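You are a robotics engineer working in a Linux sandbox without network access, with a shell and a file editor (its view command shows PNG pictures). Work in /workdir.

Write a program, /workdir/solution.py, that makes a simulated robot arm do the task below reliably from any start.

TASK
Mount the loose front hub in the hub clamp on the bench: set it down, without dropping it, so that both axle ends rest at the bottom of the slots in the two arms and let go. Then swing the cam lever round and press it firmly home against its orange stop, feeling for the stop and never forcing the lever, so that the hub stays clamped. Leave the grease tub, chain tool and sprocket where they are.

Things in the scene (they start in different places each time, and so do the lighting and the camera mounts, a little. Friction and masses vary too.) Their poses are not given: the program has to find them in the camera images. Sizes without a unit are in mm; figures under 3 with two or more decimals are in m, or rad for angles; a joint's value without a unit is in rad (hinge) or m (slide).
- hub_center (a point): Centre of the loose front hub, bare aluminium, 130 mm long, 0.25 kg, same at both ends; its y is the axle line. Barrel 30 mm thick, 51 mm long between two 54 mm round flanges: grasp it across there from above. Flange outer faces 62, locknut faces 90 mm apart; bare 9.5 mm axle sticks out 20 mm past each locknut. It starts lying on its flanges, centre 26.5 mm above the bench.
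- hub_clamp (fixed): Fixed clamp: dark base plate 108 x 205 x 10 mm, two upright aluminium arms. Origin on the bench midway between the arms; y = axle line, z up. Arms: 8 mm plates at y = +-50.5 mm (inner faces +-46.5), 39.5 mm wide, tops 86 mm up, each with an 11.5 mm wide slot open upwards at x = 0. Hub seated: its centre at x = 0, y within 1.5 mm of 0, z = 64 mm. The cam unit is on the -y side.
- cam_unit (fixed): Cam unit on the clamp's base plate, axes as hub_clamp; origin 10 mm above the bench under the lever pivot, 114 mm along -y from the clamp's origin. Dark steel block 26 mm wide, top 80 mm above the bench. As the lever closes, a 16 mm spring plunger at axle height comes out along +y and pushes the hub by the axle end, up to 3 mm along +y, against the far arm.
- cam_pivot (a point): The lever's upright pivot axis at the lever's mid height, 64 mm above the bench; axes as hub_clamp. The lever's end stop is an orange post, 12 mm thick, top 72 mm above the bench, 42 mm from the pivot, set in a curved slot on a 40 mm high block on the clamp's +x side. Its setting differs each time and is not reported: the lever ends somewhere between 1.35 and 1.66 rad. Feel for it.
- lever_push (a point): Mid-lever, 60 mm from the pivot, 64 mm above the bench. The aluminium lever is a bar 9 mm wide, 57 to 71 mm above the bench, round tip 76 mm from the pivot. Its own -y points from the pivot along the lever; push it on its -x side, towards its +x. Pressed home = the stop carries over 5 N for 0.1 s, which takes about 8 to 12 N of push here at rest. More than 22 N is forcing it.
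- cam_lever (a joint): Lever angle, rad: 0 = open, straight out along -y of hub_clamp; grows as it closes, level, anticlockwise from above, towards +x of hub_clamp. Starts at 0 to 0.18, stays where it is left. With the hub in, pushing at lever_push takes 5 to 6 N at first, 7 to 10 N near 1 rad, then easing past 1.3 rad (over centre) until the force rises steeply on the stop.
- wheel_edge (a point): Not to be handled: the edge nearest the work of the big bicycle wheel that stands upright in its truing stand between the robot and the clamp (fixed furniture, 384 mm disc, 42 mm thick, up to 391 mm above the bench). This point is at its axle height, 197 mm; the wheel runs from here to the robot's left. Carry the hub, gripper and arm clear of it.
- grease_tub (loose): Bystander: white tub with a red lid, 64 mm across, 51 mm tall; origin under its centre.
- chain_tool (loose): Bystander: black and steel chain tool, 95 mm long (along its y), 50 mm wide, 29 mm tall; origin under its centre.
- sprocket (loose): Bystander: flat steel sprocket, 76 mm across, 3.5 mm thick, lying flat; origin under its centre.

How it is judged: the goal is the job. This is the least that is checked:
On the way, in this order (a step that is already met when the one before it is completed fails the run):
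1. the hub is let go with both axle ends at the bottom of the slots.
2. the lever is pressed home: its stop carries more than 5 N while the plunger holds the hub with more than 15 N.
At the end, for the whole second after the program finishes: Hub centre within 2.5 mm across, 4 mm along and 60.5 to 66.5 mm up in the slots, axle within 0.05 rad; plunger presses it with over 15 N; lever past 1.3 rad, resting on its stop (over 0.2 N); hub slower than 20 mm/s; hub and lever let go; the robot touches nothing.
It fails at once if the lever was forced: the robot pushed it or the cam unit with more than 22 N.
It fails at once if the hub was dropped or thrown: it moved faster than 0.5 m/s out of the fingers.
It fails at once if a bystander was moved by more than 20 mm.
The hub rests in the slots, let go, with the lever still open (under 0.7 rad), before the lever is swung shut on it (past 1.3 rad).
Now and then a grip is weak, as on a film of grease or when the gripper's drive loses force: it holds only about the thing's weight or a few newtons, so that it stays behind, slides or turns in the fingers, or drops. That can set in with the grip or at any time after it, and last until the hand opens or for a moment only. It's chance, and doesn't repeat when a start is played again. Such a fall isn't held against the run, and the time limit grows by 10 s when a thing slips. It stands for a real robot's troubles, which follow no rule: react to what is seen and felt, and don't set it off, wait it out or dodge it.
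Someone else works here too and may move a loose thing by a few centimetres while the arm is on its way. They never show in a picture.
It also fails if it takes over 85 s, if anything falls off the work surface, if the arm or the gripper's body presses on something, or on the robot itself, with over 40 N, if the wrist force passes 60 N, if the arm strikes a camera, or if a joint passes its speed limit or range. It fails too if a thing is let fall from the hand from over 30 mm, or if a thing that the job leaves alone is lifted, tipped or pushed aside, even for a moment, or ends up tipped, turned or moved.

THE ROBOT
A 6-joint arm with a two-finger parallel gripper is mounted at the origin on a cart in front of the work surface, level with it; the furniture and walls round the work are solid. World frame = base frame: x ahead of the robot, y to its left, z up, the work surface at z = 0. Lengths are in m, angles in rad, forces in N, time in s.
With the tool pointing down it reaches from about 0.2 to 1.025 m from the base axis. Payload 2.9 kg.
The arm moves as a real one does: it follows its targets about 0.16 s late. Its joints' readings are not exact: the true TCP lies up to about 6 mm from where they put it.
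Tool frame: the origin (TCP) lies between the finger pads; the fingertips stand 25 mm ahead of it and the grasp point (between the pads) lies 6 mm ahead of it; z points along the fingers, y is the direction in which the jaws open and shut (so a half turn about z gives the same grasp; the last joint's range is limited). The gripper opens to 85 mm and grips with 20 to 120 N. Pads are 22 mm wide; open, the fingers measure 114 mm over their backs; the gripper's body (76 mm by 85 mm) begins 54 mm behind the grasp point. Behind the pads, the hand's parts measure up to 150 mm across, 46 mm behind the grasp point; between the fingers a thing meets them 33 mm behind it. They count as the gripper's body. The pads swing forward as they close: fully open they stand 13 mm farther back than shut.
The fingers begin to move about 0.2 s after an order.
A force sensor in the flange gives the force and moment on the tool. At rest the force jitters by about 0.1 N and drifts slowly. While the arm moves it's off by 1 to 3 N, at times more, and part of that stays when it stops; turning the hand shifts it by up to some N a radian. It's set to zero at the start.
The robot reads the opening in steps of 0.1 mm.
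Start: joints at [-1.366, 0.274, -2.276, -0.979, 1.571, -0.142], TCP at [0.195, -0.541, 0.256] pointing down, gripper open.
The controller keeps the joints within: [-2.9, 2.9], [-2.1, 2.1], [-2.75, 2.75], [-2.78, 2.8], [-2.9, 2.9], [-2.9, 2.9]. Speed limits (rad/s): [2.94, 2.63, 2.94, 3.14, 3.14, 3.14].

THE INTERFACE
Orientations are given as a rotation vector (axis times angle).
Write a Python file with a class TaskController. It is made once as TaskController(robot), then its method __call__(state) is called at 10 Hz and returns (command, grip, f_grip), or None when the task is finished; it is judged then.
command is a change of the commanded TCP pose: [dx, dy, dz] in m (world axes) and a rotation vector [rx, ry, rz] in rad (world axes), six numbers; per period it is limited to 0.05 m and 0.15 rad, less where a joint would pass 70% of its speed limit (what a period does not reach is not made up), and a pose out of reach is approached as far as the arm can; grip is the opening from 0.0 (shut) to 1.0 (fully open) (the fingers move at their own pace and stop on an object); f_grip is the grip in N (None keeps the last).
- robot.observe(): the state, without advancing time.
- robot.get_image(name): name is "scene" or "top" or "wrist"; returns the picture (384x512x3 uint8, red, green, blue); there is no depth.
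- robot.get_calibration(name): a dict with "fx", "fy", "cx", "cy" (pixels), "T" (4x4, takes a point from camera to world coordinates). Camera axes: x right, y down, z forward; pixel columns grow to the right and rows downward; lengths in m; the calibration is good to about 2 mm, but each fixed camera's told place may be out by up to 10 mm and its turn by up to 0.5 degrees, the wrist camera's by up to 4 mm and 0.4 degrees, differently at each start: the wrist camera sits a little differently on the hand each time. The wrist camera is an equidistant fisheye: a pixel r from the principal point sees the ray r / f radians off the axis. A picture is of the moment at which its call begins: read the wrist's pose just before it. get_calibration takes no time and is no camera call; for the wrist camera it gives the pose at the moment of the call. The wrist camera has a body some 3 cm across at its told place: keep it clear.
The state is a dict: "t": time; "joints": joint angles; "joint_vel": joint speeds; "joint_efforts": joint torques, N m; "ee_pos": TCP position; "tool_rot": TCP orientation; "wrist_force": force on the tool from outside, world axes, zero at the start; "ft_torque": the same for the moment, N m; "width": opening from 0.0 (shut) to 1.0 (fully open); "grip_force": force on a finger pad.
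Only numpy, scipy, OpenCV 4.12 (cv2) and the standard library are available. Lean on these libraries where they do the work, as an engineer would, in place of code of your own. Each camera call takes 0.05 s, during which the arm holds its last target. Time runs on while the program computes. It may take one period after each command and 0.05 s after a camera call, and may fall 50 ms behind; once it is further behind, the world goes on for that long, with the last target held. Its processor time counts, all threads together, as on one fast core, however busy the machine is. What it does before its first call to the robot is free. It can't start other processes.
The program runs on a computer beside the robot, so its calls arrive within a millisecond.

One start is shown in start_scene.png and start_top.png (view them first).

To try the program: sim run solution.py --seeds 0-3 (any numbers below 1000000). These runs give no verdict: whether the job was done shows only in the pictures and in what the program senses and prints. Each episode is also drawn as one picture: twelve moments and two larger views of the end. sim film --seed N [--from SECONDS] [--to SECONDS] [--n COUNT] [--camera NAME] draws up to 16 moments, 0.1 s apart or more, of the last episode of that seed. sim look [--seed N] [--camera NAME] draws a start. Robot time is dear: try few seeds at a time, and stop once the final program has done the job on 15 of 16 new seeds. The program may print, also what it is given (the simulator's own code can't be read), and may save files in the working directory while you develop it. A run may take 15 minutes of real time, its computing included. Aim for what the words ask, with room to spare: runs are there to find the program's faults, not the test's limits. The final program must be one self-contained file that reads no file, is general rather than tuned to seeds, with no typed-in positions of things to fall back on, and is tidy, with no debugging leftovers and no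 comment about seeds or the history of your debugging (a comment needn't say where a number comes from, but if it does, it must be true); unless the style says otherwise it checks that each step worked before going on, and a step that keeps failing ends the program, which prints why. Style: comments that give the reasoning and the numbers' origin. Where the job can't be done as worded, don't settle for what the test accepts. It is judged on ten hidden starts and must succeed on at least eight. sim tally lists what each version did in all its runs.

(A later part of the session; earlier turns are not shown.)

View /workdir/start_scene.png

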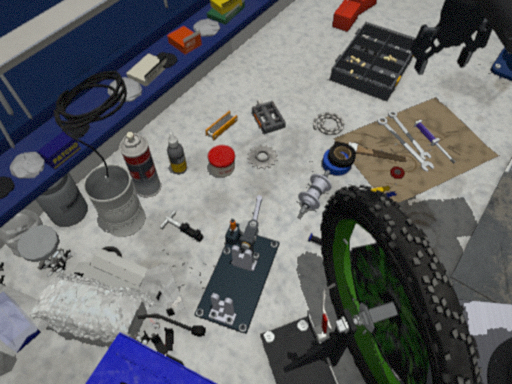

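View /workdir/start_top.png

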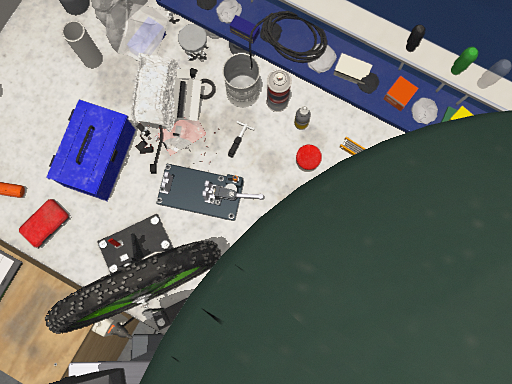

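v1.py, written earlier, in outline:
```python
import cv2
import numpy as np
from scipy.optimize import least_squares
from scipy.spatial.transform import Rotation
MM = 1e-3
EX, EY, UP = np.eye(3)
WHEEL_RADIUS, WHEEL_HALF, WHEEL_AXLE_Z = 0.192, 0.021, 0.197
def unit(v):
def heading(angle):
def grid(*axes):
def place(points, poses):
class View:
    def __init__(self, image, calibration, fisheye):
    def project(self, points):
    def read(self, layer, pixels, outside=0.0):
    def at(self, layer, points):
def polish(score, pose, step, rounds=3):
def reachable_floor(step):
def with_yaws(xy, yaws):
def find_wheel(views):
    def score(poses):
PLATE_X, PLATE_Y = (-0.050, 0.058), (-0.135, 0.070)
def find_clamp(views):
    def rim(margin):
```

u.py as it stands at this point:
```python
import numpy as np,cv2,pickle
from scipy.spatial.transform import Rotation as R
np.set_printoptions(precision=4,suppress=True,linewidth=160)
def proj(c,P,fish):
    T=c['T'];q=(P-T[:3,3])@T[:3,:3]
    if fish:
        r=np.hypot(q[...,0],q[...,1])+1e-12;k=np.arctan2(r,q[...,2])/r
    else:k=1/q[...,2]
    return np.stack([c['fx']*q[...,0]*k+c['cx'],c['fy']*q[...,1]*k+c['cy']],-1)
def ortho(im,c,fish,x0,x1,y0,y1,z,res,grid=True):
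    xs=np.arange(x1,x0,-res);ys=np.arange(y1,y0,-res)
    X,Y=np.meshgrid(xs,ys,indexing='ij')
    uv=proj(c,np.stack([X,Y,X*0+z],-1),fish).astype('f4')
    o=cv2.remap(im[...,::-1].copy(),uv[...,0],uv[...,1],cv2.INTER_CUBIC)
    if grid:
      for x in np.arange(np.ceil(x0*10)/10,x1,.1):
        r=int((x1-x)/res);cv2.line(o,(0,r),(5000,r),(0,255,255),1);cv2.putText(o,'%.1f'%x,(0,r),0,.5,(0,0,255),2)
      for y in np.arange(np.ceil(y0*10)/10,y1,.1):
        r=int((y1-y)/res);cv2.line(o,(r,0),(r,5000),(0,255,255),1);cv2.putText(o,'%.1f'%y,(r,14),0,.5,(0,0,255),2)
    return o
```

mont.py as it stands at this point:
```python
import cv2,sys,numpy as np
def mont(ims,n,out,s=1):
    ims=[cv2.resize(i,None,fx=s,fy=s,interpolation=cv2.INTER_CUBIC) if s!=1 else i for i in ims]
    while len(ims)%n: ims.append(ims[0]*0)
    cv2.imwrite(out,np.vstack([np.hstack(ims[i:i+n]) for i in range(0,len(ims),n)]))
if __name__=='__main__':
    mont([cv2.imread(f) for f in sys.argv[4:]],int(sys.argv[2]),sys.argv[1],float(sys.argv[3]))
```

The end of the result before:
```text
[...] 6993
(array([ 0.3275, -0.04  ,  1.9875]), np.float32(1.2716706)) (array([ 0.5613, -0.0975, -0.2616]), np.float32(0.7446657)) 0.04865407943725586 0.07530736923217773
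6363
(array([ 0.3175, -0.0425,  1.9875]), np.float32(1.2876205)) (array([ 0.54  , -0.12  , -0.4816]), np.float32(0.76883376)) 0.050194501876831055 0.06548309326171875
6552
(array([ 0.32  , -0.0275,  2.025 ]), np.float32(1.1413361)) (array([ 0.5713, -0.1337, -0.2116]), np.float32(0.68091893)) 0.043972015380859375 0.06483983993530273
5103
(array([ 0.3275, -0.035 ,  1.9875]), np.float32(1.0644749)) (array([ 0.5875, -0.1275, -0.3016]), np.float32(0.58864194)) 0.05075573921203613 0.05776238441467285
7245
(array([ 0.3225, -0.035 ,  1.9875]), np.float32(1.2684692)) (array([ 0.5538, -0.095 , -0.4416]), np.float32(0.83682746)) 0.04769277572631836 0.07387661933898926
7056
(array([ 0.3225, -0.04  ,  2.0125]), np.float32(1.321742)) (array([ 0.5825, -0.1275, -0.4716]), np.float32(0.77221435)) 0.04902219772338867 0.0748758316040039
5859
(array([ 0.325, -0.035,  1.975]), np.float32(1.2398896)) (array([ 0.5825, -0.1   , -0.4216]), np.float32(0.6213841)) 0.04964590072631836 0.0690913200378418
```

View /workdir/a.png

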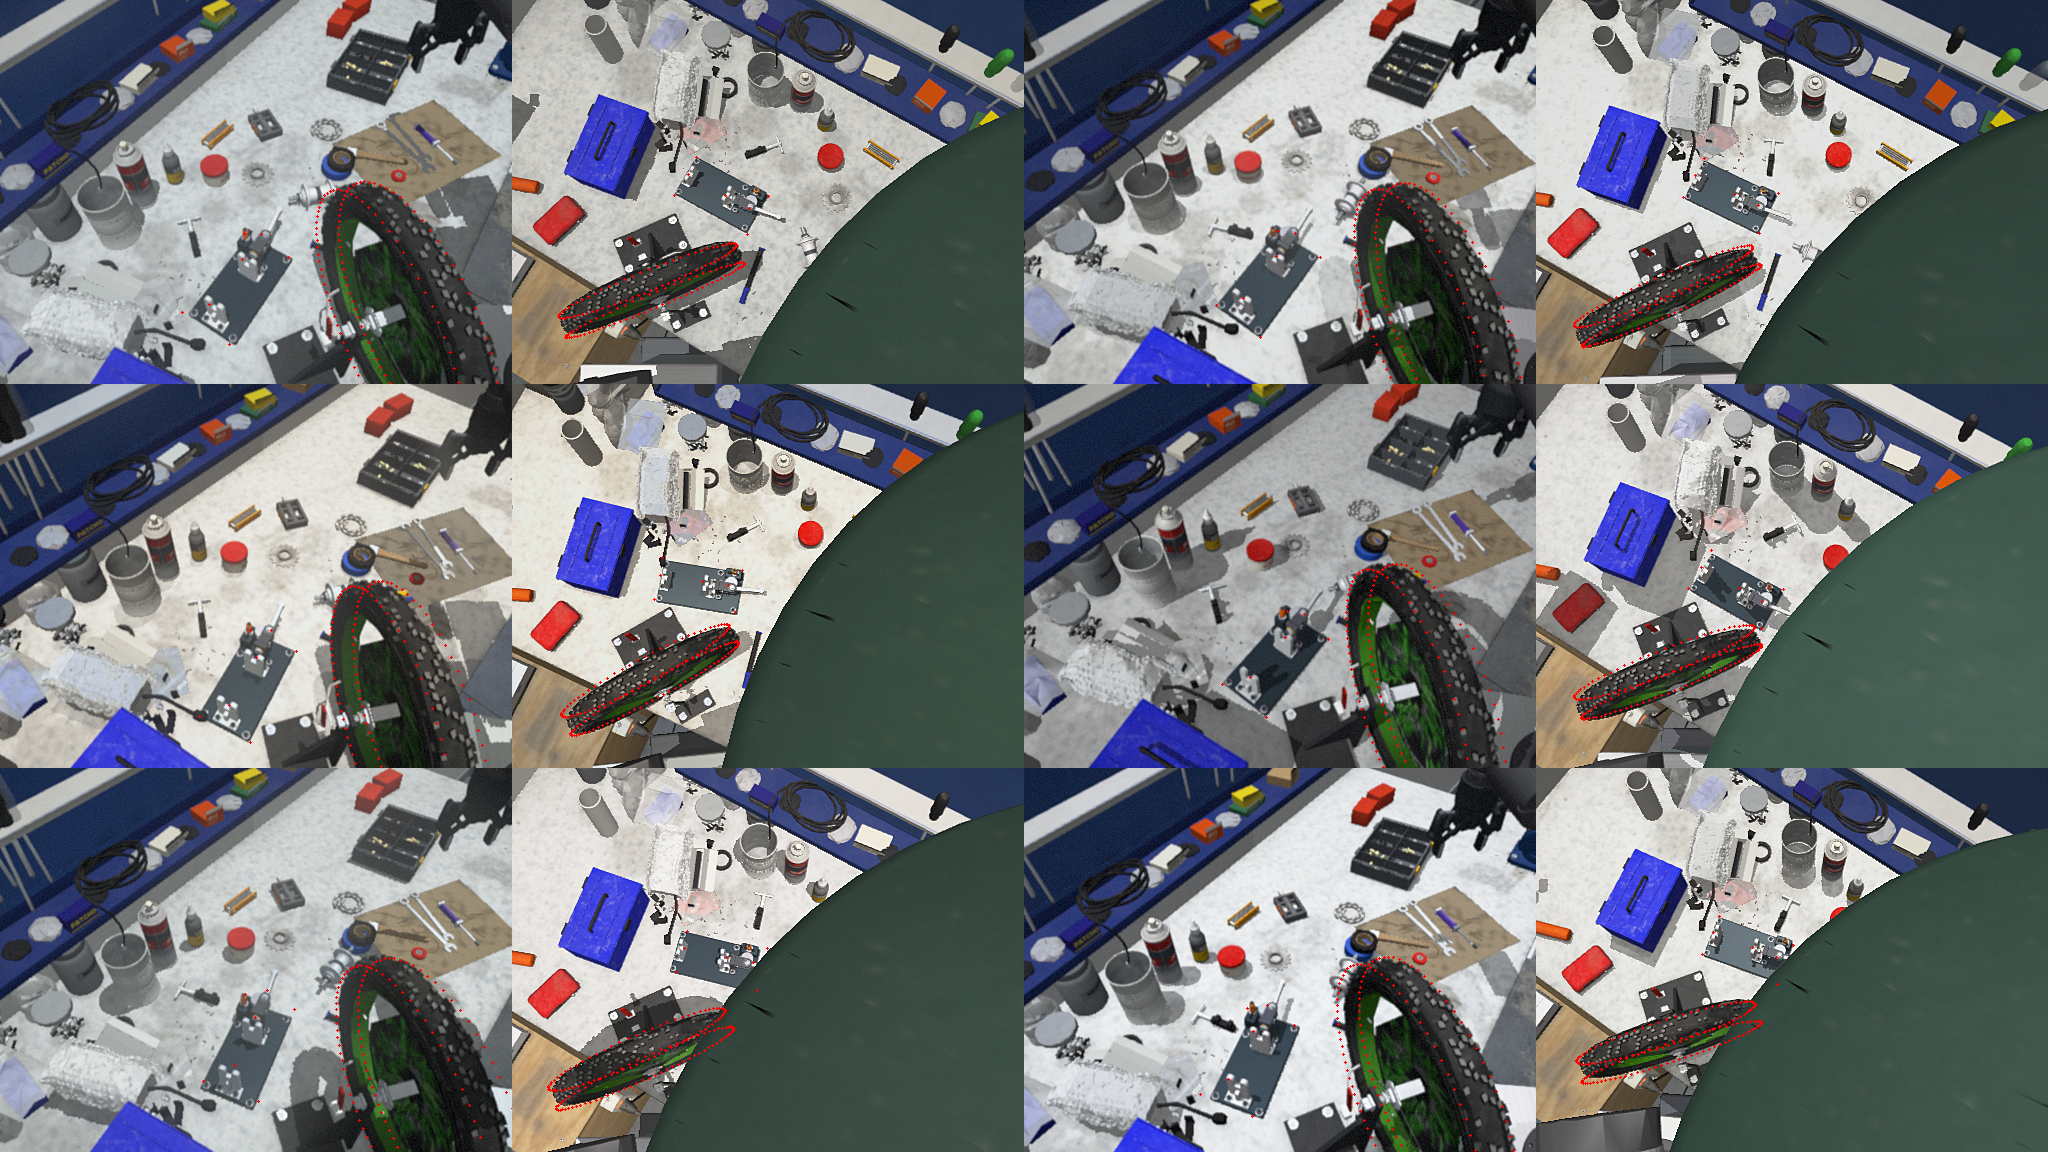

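```bash
cd /workdir; cat > arm.py <<'E'
from v1 import *
SHOULDER_Z, UPPER_ARM, FOREARM, WRIST_LINK, WRIST_OFFSET, TOOL_LENGTH = 0.3215, 0.458, 0.3667, 0.2407, 0.0815, 0.2019
def hand(yaw, lean=0., toward=0.):
    down=Rotation.from_matrix(np.column_stack([heading(yaw),heading(yaw-np.pi/2),-UP]))
    return Rotation.from_rotvec(lean*heading(toward+np.pi/2))*down
def arm_spheres(tcp,rot):
    x,y,z=rot.as_matrix().T
    w2=tcp-TOOL_LENGTH*z
    az=np.arctan2(w2[1],w2[0])-np.arcsin(WRIST_OFFSET/np.hypot(*w2[:2]))
    out,left=heading(az),heading(az+np.pi/2)
    link=unit(np.cross(z,left));w1=w2-WRIST_LINK*link
    reach=np.array([w1@out,w1[2]-SHOULDER_Z]);d=np.linalg.norm(reach)
    rise=np.arctan2(reach[1],reach[0])+np.arccos(np.clip((UPPER_ARM**2+d*d-FOREARM**2)/(2*UPPER_ARM*d),-1,1))
    elbow=SHOULDER_Z*UP+UPPER_ARM*(np.cos(rise)*out+np.sin(rise)*UP)
    caps=[(w2,w1,.043),(w1+.005*left,w1-.11*left,.053),(w1-WRIST_OFFSET*left,elbow,.055),(w2-.05*z,tcp-.07*z,.043),(tcp-.04*z-.055*y,tcp-.04*z+.055*y,.025),(tcp-.118*z+.074*x,tcp-.118*z,.02)]
    j6=np.arctan2(-(link@y),link@x)
    return [(np.linspace(a,b,10),r) for a,b,r in caps],j6,np.cross(link,z)
def gap(tcp,rot,wheel):
    o=[]
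    S,j6,_=arm_spheres(np.array(tcp),rot)
    for P,r in S:
        q=P-[wheel[0],wheel[1],WHEEL_AXLE_Z]
        rad=np.hypot(q@heading(wheel[2]),q[:,2])-WHEEL_RADIUS;side=abs(q@heading(wheel[2]+np.pi/2))-WHEEL_HALF
        o.append((np.hypot(np.maximum(rad,0),np.maximum(side,0))-r).min())
    return np.array(o)*1e3,j6
if __name__=='__main__':
  np.set_printoptions(precision=0,suppress=True,linewidth=200)
  W=np.array([.323,-.038,1.987]);r=np.radians
  print('crash', [gap([.56+.02*u,-.36+.16*u,.2],hand(r(-90)),W)[0].min().round() for u in (.5,.6,.7,.8,.9)], gap([.41,-.4,.11],hand(r(10)),W)[1])
  for h in [(.42,-.37),(.40,-.34),(.43,-.33),(.45,-.31),(.38,-.32),(.5,-.33),(.5,-.4)]:
    for ax in (10,45,80):
      print(h,ax,np.array([min(gap([*h,z],hand(r(ax-180),r(l),r(ax-90)),W)[0].min() for z in (.035,.08,.13)) for l in (0,10,20,30)]))
  for c in [(.54,-.12,-.48),(.575,-.12,-.48),(.56,-.097,-.26),(.545,-.1,-.5),(.545,-.135,-.2),(.59,-.13,-.2)]:
    c=np.array(c);o=np.array([*c[:2],0]);print('clamp',c*1000)
    print(' ins',np.array([min(gap(o+z*UP,hand(c[2]-np.pi/2,r(l),c[2]),W)[0].min() for z in (.07,.1,.15)) for l in (25,30,35,40,45)]))
    piv=o-.114*heading(c[2]+np.pi/2)
    for l in (35,45):
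     for lead in (0,20,40):
      g=[]
      for a in np.linspace(-.1,1.7,10):
        u=c[2]-np.pi/2+a;p=piv+.062*heading(u)-.016*heading(u+np.pi/2)+.075*UP
        g.append(gap(p,hand(u+np.pi/2,r(l),min(u+r(lead),c[2]+.1)),W)[0].min())
      print(' lever',l,lead,np.array(g))
E
python3 arm.py
```

```text
crash [np.float64(-10.0), np.float64(-15.0), np.float64(-19.0), np.float64(-24.0), np.float64(-27.0)] -1.09035402706986
(0.42, -0.37) 10 [25. 35. 37. 59.]
(0.42, -0.37) 45 [25. 22. 13. 38.]
(0.42, -0.37) 80 [ 25.  11. -10. -12.]
(0.4, -0.34) 10 [21. 36. 42. 49.]
(0.4, -0.34) 45 [21. 21. 15. 19.]
(0.4, -0.34) 80 [ 21.   5.  -6. -25.]
(0.43, -0.33) 10 [-1. 15. 22. 31.]
(0.43, -0.33) 45 [-1. -0. -5.  9.]
(0.43, -0.33) 80 [ -1. -13. -25. -37.]
(0.45, -0.31) 10 [-23.  -5.   7.  13.]
(0.45, -0.31) 45 [-23. -21. -22.  -3.]
(0.45, -0.31) 80 [-23. -32. -39. -40.]
(0.38, -0.32) 10 [21. 28. 36. 46.]
(0.38, -0.32) 45 [23. 22. 23. 15.]
(0.38, -0.32) 80 [ 23.   6.  -8. -17.]
(0.5, -0.33) 10 [-37. -21. -17.  19.]
(0.5, -0.33) 45 [-37. -36. -21.  30.]
(0.5, -0.33) 80 [-37. -45. -45.  -5.]
(0.5, -0.4) 10 [-11.  -1.  34.  78.]
(0.5, -0.4) 45 [-11.  -9.  32.  83.]
(0.5, -0.4) 80 [-11. -26.   3.  42.]
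clamp [ 540. -120. -480.]
 ins [-49. -23.   0.  24.  48.]
 lever 35 0 [33. 41. 23. 19. 26. 39. 46. 48. 49. 48.]
 lever 35 20 [34. 21. 21. 29. 40. 45. 44. 43. 46. 48.]
 lever 35 40 [18. 19. 27. 35. 37. 34. 37. 42. 46. 48.]
 lever 45 0 [38. 48. 43. 53. 69. 81. 87. 93. 97. 98.]
 lever 45 20 [45. 46. 58. 73. 79. 85. 89. 92. 96. 98.]
 lever 45 40 [46. 58. 71. 77. 81. 82. 86. 91. 96. 98.]
clamp [ 575. -120. -480.]
 ins [-26.   1.  27.  51.  72.]
 lever 35 0 [27. 20.  6. 14. 34. 51. 61. 69. 74. 74.]
 lever 35 20 [13.  8. 20. 39. 52. 59. 65. 67. 71. 74.]
 lever 35 40 [ 7. 21. 38. 48. 53. 56. 61. 67. 71. 74.]
 lever 45 0 [ 46.  29.  33.  54.  79.  97. 110. 119. 125. 118.]
 lever 45 20 [ 28.  40.  63.  85.  99. 109. 116. 119. 119. 118.]
 lever 45 40 [ 44.  66.  84.  94. 102. 106. 112. 118. 119. 118.]
clamp [ 560.  -97. -260.]
 ins [-36.  -9.  17.  41.  63.]
 lever 35 0 [11. -5.  6. 28. 45. 57. 68. 74. 74. 68.]
 lever 35 20 [-3. 13. 33. 46. 57. 65. 68. 65. 68. 68.]
 lever 35 40 [16. 33. 43. 50. 56. 56. 59. 64. 68. 68.]
 lever 45 0 [ 18.  22.  47.  73.  91. 107. 119. 122. 113. 104.]
 lever 45 20 [ 31.  56.  79.  94. 107. 116. 116. 105. 104. 104.]
 lever 45 40 [ 60.  78.  90. 100. 107. 106. 103. 104. 104. 104.]
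clamp [ 545. -100. -500.]
 ins [-50. -27.  -2.  23.  47.]
 lever 35 0 [21. 29. 17.  5. 10. 24. 33. 37. 42. 42.]
 lever 35 20 [27. 13.  6. 13. 26. 32. 34. 36. 40. 42.]
 lever 35 40 [ 7.  5. 12. 22. 25. 25. 30. 35. 40. 42.]
 lever 45 0 [21. 32. 30. 35. 51. 69. 77. 84. 90. 92.]
 lever 45 20 [35. 31. 40. 57. 69. 76. 82. 86. 89. 92.]
 lever 45 40 [29. 41. 57. 66. 71. 74. 79. 85. 89. 92.]
clamp [ 545. -135. -200.]
 ins [-42. -18.   8.  33.  55.]
 lever 35 0 [21. 25. 42. 61. 73. 80. 84. 85. 80. 71.]
 lever 35 20 [30. 47. 63. 73. 77. 79. 77. 69. 70. 71.]
 lever 35 40 [47. 60. 67. 69. 68. 63. 63. 68. 70. 71.]
 lever 45 0 [ 43.  61.  85. 108. 121. 130. 136. 134. 121. 107.]
 lever 45 20 [ 70.  92. 111. 121. 128. 130. 127. 111. 109. 107.]
 lever 45 40 [ 94. 108. 115. 118. 118. 112. 109. 110. 109. 107.]
clamp [ 590. -130. -200.]
 ins [-7. 20. 43. 66. 83.]
 lever 35 0 [ -0.  22.  51.  73.  90. 103. 113. 115. 105.  94.]
 lever 35 20 [ 31.  57.  76.  91. 102. 109. 109.  97.  95.  94.]
 lever 35 40 [58. 74. 86. 95. 99. 96. 95. 96. 95. 94.]
 lever 45 0 [ 28.  61.  95. 120. 139. 152. 148. 140. 130. 120.]
 lever 45 20 [ 74. 103. 124. 141. 150. 145. 136. 124. 122. 120.]
 lever 45 40 [105. 123. 137. 144. 137. 126. 122. 123. 122. 120.]
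```

```bash
cd /workdir; cat > v2.py <<'E'
from arm import *
from collections import namedtuple
NOTHING, METAL, DARK, BLUE, UNSURE = range(5)

class Pose:
    """A rigid pose: origin and the matrix whose columns are its axes."""
    def __init__(self, origin, axes):
        self.origin, self.axes = np.array(origin, float), np.array(axes, float)
    @classmethod
    def level(cls, origin, yaw):
        return cls(origin, Rotation.from_rotvec(yaw * UP).as_matrix())
    @property
    def yaw(self):
        return np.arctan2(-self.axes[0, 1], self.axes[1, 1])
    def __call__(self, points):
        return self.origin + np.asarray(points) @ self.axes.T
    def local(self, points):
        return (points - self.origin) @ self.axes
    def __mul__(self, other):
        return Pose(self(other.origin), self.axes @ other.axes)
    def inverse(self):
        return Pose(self.local(np.zeros(3)), self.axes.T)
    def nudged(self, change):
        return self * Pose(change[:3], Rotation.from_rotvec(change[3:]).as_matrix())

def first_hit(enter, leave, looks):
    enter = np.where((enter < leave) & (leave > 0), enter, np.inf)
    depth = enter.min(1)
    return depth, np.where(np.isfinite(depth), looks[enter.argmin(1)], NOTHING)

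class Boxes:
    def __init__(self, rows):
        rows = np.array(rows, float)
        self.low, self.high, self.looks = rows[:, 0:6:2] * MM, rows[:, 1:6:2] * MM, rows[:, 6].astype(int)
    def cast(self, eye, rays):
        a, b = ((side - eye) / (rays[:, None] + 1e-12) for side in (self.low, self.high))
        return first_hit(np.minimum(a, b).max(2), np.maximum(a, b).min(2), self.looks)
    def edges(self, eye):
        points, tangents = [], []
        for low, high in zip(self.low[self.looks != UNSURE], self.high[self.looks != UNSURE]):
            for k in range(3):
                spans = list(zip(low, high))
                spans[k] = np.arange(low[k] + 3 * MM, high[k] - 2 * MM, 2.5 * MM)
                points.append(grid(*spans))
                tangents.append(np.tile(np.eye(3)[k], (len(points[-1]), 1)))
        return np.vstack(points), np.vstack(tangents)

class Turned:
    def __init__(self, rows):
        rows = np.array(rows, float)
        rows = np.vstack([rows, rows[rows[:,0]>=0][:, [1, 0, 2, 3]] * [-1, -1, 1, 1]])
        self.y0, self.y1, self.radius = rows[:, :3].T * MM
        self.looks = rows[:, 3].astype(int)
    def cast(self, eye, rays):
        a, b = ((y - eye[1]) / (rays[:, 1:2] + 1e-12) for y in (self.y0, self.y1))
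        flat, start = rays[:, ::2], eye[::2]
        square = (flat ** 2).sum(1, keepdims=True)
        nearest = -(flat @ start)[:, None] / square
        half = np.sqrt(np.maximum(nearest ** 2 - (start @ start - self.radius ** 2) / square, 0))
        return first_hit(np.maximum(np.minimum(a, b), nearest - half), np.minimum(np.maximum(a, b), nearest + half), self.looks)
    def edges(self, eye):
        points, tangents = [], []
        facing, distance = np.arctan2(eye[2], eye[0]), np.hypot(eye[0], eye[2])
        for y0, y1, radius, look in zip(self.y0, self.y1, self.radius, self.looks):
            if look == UNSURE:
                continue
            rims = grid(np.arange(0, 2 * np.pi, 1.5 * MM / radius), [y0, y1])
            sides = grid(facing + np.array([-1, 1]) * np.arccos(radius / distance), np.arange(y0 + MM, y1 - MM, 1.5 * MM))
            angle, y = np.vstack([rims, sides]).T
            spoke = np.column_stack([np.cos(angle), 0 * y, np.sin(angle)])
            points.append(radius * spoke + y[:, None] * EY)
            tangents += [np.cross(spoke[:len(rims)], EY), np.tile(EY, (len(sides), 1))]
        return np.vstack(points), np.vstack(tangents)

def hub_model(b=5.2,rb=15.2,n0=40.3,rn=9,f0=28):
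  return Turned([(-b,b,rb,DARK),(b,17,15,METAL),(17,23,16,UNSURE),(23,f0,19,UNSURE),(f0,31,27,METAL),(31,34,16,UNSURE),(34,37,12,UNSURE),(37,n0,7.5,METAL),(n0,45,rn,DARK),(45,65,4.75,METAL)])
def clamp_model(x0=-50,x1=58,y0=-135,y1=70,aw=19.75):
  rows=[(x0,x1,y0,y1,0,10,BLUE),(-26,26,-128,-66,10,86,UNSURE),(22,x1+2,y0-2,-90,10,42,UNSURE),(30,52,-122,-96,40,78,UNSURE)]
  for s in (-1,1):
    y=sorted([46.5*s,54.5*s])
    rows+=[(-aw,aw,*y,10,59.25,METAL),(-aw,-5.75,*y,59.25,79,METAL),(5.75,aw,*y,59.25,79,METAL),(-aw,aw,*y,79,86,UNSURE),(-25,25,*sorted([46.3*s,68*s]),10,17,UNSURE)]
  return Boxes(rows)
HUB=hub_model();CLAMP=clamp_model()
def hand_model(opening):
    h=opening/MM/2
    rows=[(-22,22,-45,45,-75,-55,UNSURE),(-40,40,-45,45,-140,-75,UNSURE)]
    for s in (-1,1):
        rows+=[(-14,14,*sorted([s*(h-3),s*(h+14)]),-25,27-0.2*h,UNSURE),(-20,20,*sorted([s*(h-8),s*(h+38)]),-75,-22,UNSURE)]
    return Boxes(rows)

def outline(view, model, pose, others):
    eye = pose.local(view.eye)
    points, tangents = model.edges(eye)
    across = unit(np.cross(tangents, points - eye))
    reach = np.linalg.norm(points - eye, axis=1)
    keep = model.cast(eye, unit(points - eye))[0] > reach - MM
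    points, across, reach = points[keep], across[keep], reach[keep]
    back, front = (model.cast(eye, unit(points + k * MM * across - eye))[1] for k in (-0.8, 0.8))
    keep = (back != front) & (back != UNSURE) & (front != UNSURE)
    for body, where in others:
        start = where.local(view.eye)
        for k in (-2, 2):
            keep &= body.cast(start, unit(where.local(pose(points + k * MM * across)) - start))[0] > reach
    pixels = view.project(pose(points))
    keep &= (pixels > 3).all(1) & (pixels < np.array(view.grey.shape[::-1]) - 4).all(1)
    if model.looks.max(where=model.looks!=UNSURE,initial=0) == BLUE:
        sign = (front == BLUE) * 1 - (back == BLUE)
        keep &= sign != 0
    else:
        sign = ((back == DARK) * 1 - (front == DARK)) * (back != NOTHING) * (front != NOTHING)
    return points[keep], across[keep], sign[keep]

def match(view, layer, world, across, sign, span, least):
    pixels = view.project(world)
    normal = unit(view.project(world + MM * across) - pixels)
    steps = np.arange(-span - 1, span + 1.01, 0.25)
    along = normal[:, ::-1] * [1, -1]
    profile = np.mean([view.read(layer, (pixels + k * along)[:, None] + steps[:, None] * normal[:, None]) for k in (-1, 0, 1)], 0)
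    rise = cv2.GaussianBlur(profile[:, 8:] - profile[:, :-8], (9, 1), 2)
    rise = np.where(sign[:, None] == 0, abs(rise), rise * sign[:, None])
    best = rise.argmax(1)
    found = (rise.max(1) > least) & (best > 0) & (best < rise.shape[1] - 1)
    return pixels + steps[4:-4][best, None] * normal, normal, found

def fit(view, model, pose, others, sigma, spans=(6, 3, 2), dbg=None):
    layer, least = (view.blue, 0.07) if isinstance(model,Boxes) else (view.grey, 5)
    change = np.zeros(6)
    for span in spans:
        now = pose.nudged(change)
        points, across, sign = outline(view, model, now, others)
        if len(points) < 30:
            return pose, 0.0
        target, normal, found = match(view, layer, now(points), across @ now.axes.T, sign, span, least)
        weight = found * np.where(sign == 0, 0.3 if span>3 else 0.6, 1)
        def misses(c):
            return ((view.project(pose.nudged(c)(points)) - target) * normal).sum(1)
        def residuals(c):
            m = misses(c)
            return np.r_[weight * m / (1 + (m / (span / 3)) ** 2) ** 0.25, c / sigma]
        def residuals(c):
            m = misses(c);s=span/4
            return np.r_[weight * np.sign(m)*s*np.sqrt(np.log1p((m/s)**2)), c / sigma]
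        change = least_squares(residuals, change, x_scale=[MM]*3+[.01]*3, method='lm', max_nfev=60, xtol=1e-3,ftol=1e-3).x
    good = found & (abs(misses(change)) < 0.8)
    if dbg is not None: dbg.update(px=view.project(pose.nudged(change)(points)),good=good,sign=sign,points=points,m=misses(change),found=found,across=across)
    return pose.nudged(change), good[sign != 0].mean()

def align_clamp(view, pose, others):
    points, across, sign = outline(view, CLAMP, pose, others)
    blue = cv2.GaussianBlur(((view.blue > 0.13) & (view.blue < 0.6)).astype(np.float32), (0, 0), 2)
    inside, outside = (points[::3] + k * MM * (across * sign[:, None])[::3] for k in (4, -4))
    def score(poses):
        return (view.at(blue, place(inside, poses)) - view.at(blue, place(outside, poses))).mean(1)
    start=np.r_[pose.origin[:2], pose.yaw]
    poses=start+grid(*[np.arange(-5,6)*.004]*2,np.arange(-3,4)*.03)
    (x, y, yaw), _ = polish(score, poses[score(poses).argmax()], [0.004, 0.004, 0.03],2)
    return Pose.level([x, y, 0], yaw)

def hub_candidates(view, xy, height, count=4):
    pairs=[]
    for s in (-1,1):
        for a in (-.7,0,.7):
            pairs+=[((2*s,15,a),(9*s,15,a))]
        pairs+=[((43*s,9,.6*k),(k2*s,r,.6*k)) for k in (-1,1) for k2,r in ((37,9),(52,4.75))]
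        pairs+=[((0,15,s),(0,22,1.57*s)),((43*s,9,.8),(45*s,15,1.57)),((43*s,9,-.8),(45*s,15,-1.57)),((0,15,0),(29.5*s,27,0))]
    pairs=np.array(pairs);y,r,a=pairs[...,0]*MM,pairs[...,1]*MM,pairs[...,2]
    def score(poses):
        centre=np.column_stack([poses[:,:2],np.full(len(poses),height)])
        axis=heading(poses[:,2]+np.pi/2);side=unit(np.cross(axis,view.eye-centre));facing=np.cross(side,axis)
        frame=np.stack([axis,facing,side],1)
        local=np.stack([y,r*np.cos(a),r*np.sin(a)],-1).reshape(-1,3)
        shade=view.read(view.shade,view.project(centre[:,None]+local@frame),np.nan).reshape(len(poses),-1,2)
        return np.nan_to_num(np.clip((shade[...,1]-shade[...,0])/.3,-1,1)).mean(1)
    centre=np.column_stack([xy,np.full(len(xy),height)])
    top=centre+.015*unit(view.eye-centre)
    size=int(.02*view.focal[0]/(view.eye[2]-height))|1
    dent=cv2.morphologyEx(view.shade,cv2.MORPH_BLACKHAT,np.ones((size,size)))
    dent[(abs(view.blue)>.25)]=0
    xy=xy[view.at(dent,top)>.3]
    if not len(xy): return []
    poses=with_yaws(xy,np.arange(0,np.pi,.09));scores=score(poses);out=[]
    for _ in range(count):
        best=poses[scores.argmax()]
        (x_,y_,yaw),s=polish(score,best,[.003,.003,.06],2)
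        out.append((Pose.level([x_,y_,height],yaw),s))
        scores[np.linalg.norm(poses[:,:2]-best[:2],axis=1)<.012]=-1
    return out
def tool_pose(st):return Pose(st['ee_pos'],Rotation.from_rotvec(st['tool_rot']).as_matrix())
def draw(im,dbg,k=3):
    im=cv2.resize(im[...,::-1],None,fx=k,fy=k,interpolation=cv2.INTER_CUBIC)
    for p,g,s in zip(dbg['px'],dbg['good'],dbg['sign']):cv2.circle(im,tuple(((p+.5)*k-.5).round().astype(int)),1,((0,255,0) if s else (255,200,0)) if g else (0,0,255),-1)
    return im
E
cat > t2.py <<'E'
from u import *
from v2 import *
import glob,time
from mont import mont
D,L=pickle.load(open('d/r_1.pkl','rb'))
ims=[]
for i in (17,20,23,26,29,32,35,38):
    _,im,c,st=D[i];v=View(im,c,1);O=[(hand_model(.085),tool_pose(st))];t=time.time()
    p=align_clamp(v,Pose.level([.5713,-.1337,0],-.5),O);dbg={}
    p,q=fit(v,CLAMP,p,O,np.array([.005]*3+[.005,.005,.05]),dbg=dbg)
    print(i,p.origin*1e3,p.yaw,p.axes[2],q,time.time()-t);ims.append(draw(im,dbg,2)[:,150:850])
mont(ims[:6],3,'a.png')
ims=[]
for f in ['d/r_1.pkl','d/r_2.pkl','d/r_3.pkl']+sorted(glob.glob('d/s_*')):
    D,L=pickle.load(open(f,'rb'))
    for i in ((5,8,11,14,17) if 'r_1' in f else (3,4)):
        _,im,c,st=D[i];v=View(im,c,1);O=[(hand_model(.085),tool_pose(st))];t=time.time()
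        C=hub_candidates(v,grid(np.arange(.25,.7,.003),np.arange(-.6,-.1,.003)),.0265);t1=time.time();o=[]
        for p,s in C:
            dbg={};p,q=fit(v,HUB,p,O,np.array([.01,.01,.004,.01,.001,.1]),dbg=dbg);o.append((q,s,p,dbg))
        q,s,p,dbg=o[0]
        print(f,i,p.origin*1e3,'%.3f %.3f'%(p.yaw,p.axes[2,1]),np.array([a[:2] for a in o]).round(2).ravel(),'%.2f %.2f'%(t1-t,time.time()-t1))
        if i in (4,8,11,17):
            x,y=(v.project(p.origin)*2.5).astype(int);ims.append(np.pad(draw(im,dbg,2.5),((250,250),(250,250),(0,0)))[y:y+500,x:x+500])
mont(ims,4,'b.png')
E
python3 t2.py
```

View /workdir/a.png

View /workdir/b.png

```text
17 [ 566.3925 -124.7525   -3.5469] -0.4933635335635639 [0.0004 0.0007 1.    ] 0.6835443037974683 0.03345799446105957
20 [ 565.0889 -129.9222  -10.3151] -0.4883555785038334 [ 0.0006 -0.0003  1.    ] 0.8802816901408451 0.03239798545837402
23 [ 564.5799 -131.8837   -8.6258] -0.49054852720354447 [-0.     -0.0009  1.    ] 0.8627450980392157 0.03322172164916992
26 [ 565.7651 -132.6177   -6.0449] -0.4881704922858009 [-0.0042  0.0004  1.    ] 0.801980198019802 0.03617262840270996
29 [ 560.4254 -127.4633   -9.269 ] -0.4913007933787514 [0.0027 0.0008 1.    ] 0.8653846153846154 0.03448963165283203
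32 [ 562.0843 -130.887   -10.4776] -0.49019612511606997 [0.0016 0.0008 1.    ] 0.7103825136612022 0.04079747200012207
35 [ 573.6783 -136.675     5.8448] -0.4984573743956169 [-0.0025  0.0075  1.    ] 0.6609195402298851 0.04387640953063965
38 [ 560.8745 -134.8009   -8.6715] -0.49014996010639844 [0.0011 0.0014 1.    ] 0.9416058394160584 0.03237342834472656
d/r_1.pkl 5 [ 410.1692 -377.3669   25.914 ] 1.887 0.002 [0.98 1.   0.47 0.81 0.3  0.73 0.13 0.76] 0.48 0.08
d/r_1.pkl 8 [ 409.8997 -378.1098   26.4997] 1.887 0.003 [0.93 1.   0.12 0.77 0.41 0.72 0.2  0.71] 0.17 0.09
d/r_1.pkl 11 [ 410.2807 -379.6623   25.431 ] 1.882 -0.006 [0.86 1.   0.34 0.82 0.23 0.69 0.19 0.74] 0.33 0.10
d/r_1.pkl 14 [ 410.8128 -377.8508   25.6782] 1.888 0.001 [0.98 1.   0.34 0.91 0.29 0.89 0.23 0.79] 0.53 0.10
d/r_1.pkl 17 [ 531.7191 -176.5787   31.2898] 2.025 -0.000 [0.45 0.8  0.31 0.76 0.94 0.88 0.53 0.69] 0.27 0.09
d/r_2.pkl 3 [ 414.4629 -357.0293   20.5031] 2.719 0.000 [0.9  1.   0.35 0.73 0.33 0.76 0.4  0.75] 0.35 0.10
d/r_2.pkl 4 [ 413.9662 -357.9509   20.5056] 2.721 0.006 [0.89 0.83 0.24 0.83 0.28 0.72 0.12 0.71] 0.32 0.10
d/r_3.pkl 3 [ 401.2692 -354.0004   25.6182] 2.054 0.006 [0.96 1.   0.36 0.86 0.26 0.73 0.48 0.72] 0.38 0.09
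d/r_3.pkl 4 [ 401.4479 -354.8394   25.8505] 2.057 0.006 [0.94 1.   0.29 0.71 0.41 0.74 0.27 0.64] 0.41 0.11
d/s_270925.pkl 3 [ 392.8651 -353.8659   24.1911] 2.145 0.004 [0.97 1.   0.42 0.68  nan 0.72 0.31 0.67] 0.52 0.09
d/s_270925.pkl 4 [ 393.9629 -353.1711   23.4488] 2.151 0.002 [0.93 1.   0.22 0.69 0.3  0.67 0.71 0.75] 0.48 0.10
d/s_271347.pkl 3 [ 408.5185 -375.7757   25.3149] 2.655 0.003 [0.93 1.   0.45 0.75 0.44 0.78 0.3  0.72] 0.34 0.11
d/s_271347.pkl 4 [ 386.3927 -410.8251   23.8284] 2.462 -0.002 [0.26 0.74 0.38 0.73 0.2  0.75 0.19 0.63] 0.28 0.11
d/s_272322.pkl 3 [ 410.1111 -396.2589   24.6669] 2.758 0.007 [0.95 1.   0.22 0.77 0.38 0.73 0.46 0.69] 0.41 0.11
d/s_272322.pkl 4 [ 409.4405 -395.7384   25.115 ] 2.764 0.015 [0.88 1.   0.22 0.7  0.2  0.67 0.27 0.63] 0.50 0.09
d/s_274670.pkl 3 [ 384.8248 -356.6022   26.151 ] 2.126 0.002 [0.99 1.   0.28 0.8  0.33 0.71 0.26 0.75] 0.31 0.09
d/s_274670.pkl 4 [ 383.7255 -357.2777   26.1994] 2.129 0.002 [0.94 1.   0.37 0.76 0.15 0.7  0.94 0.71] 0.64 0.10
d/s_285103.pkl 3 [ 413.7501 -360.346    22.448 ] 2.678 0.003 [0.94 0.98 0.24 0.79 0.44 0.72 0.29 0.7 ] 0.45 0.11
d/s_285103.pkl 4 [ 414.2151 -361.8395   22.2857] 2.679 0.008 [0.9  0.82 0.3  0.68 0.17 0.76 0.09 0.66] 0.33 0.10
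d/s_295888.pkl 3 [ 382.6347 -380.9784   26.4011] 2.335 0.005 [0.98 1.   0.32 0.73 0.35 0.73 0.43 0.7 ] 0.46 0.11
d/s_295888.pkl 4 [ 382.0304 -379.9796   26.4997] 2.334 0.006 [0.93 1.   0.25 0.74 0.27 0.76 0.22 0.72] 0.27 0.10
/workdir/v2.py:146: RuntimeWarning: Mean of empty slice.
  return pose.nudged(change), good[sign != 0].mean()
numpy/_core/_methods.py:144: RuntimeWarning: invalid value encountered in scalar divide
  ret = ret.dtype.type(ret / rcount)
```

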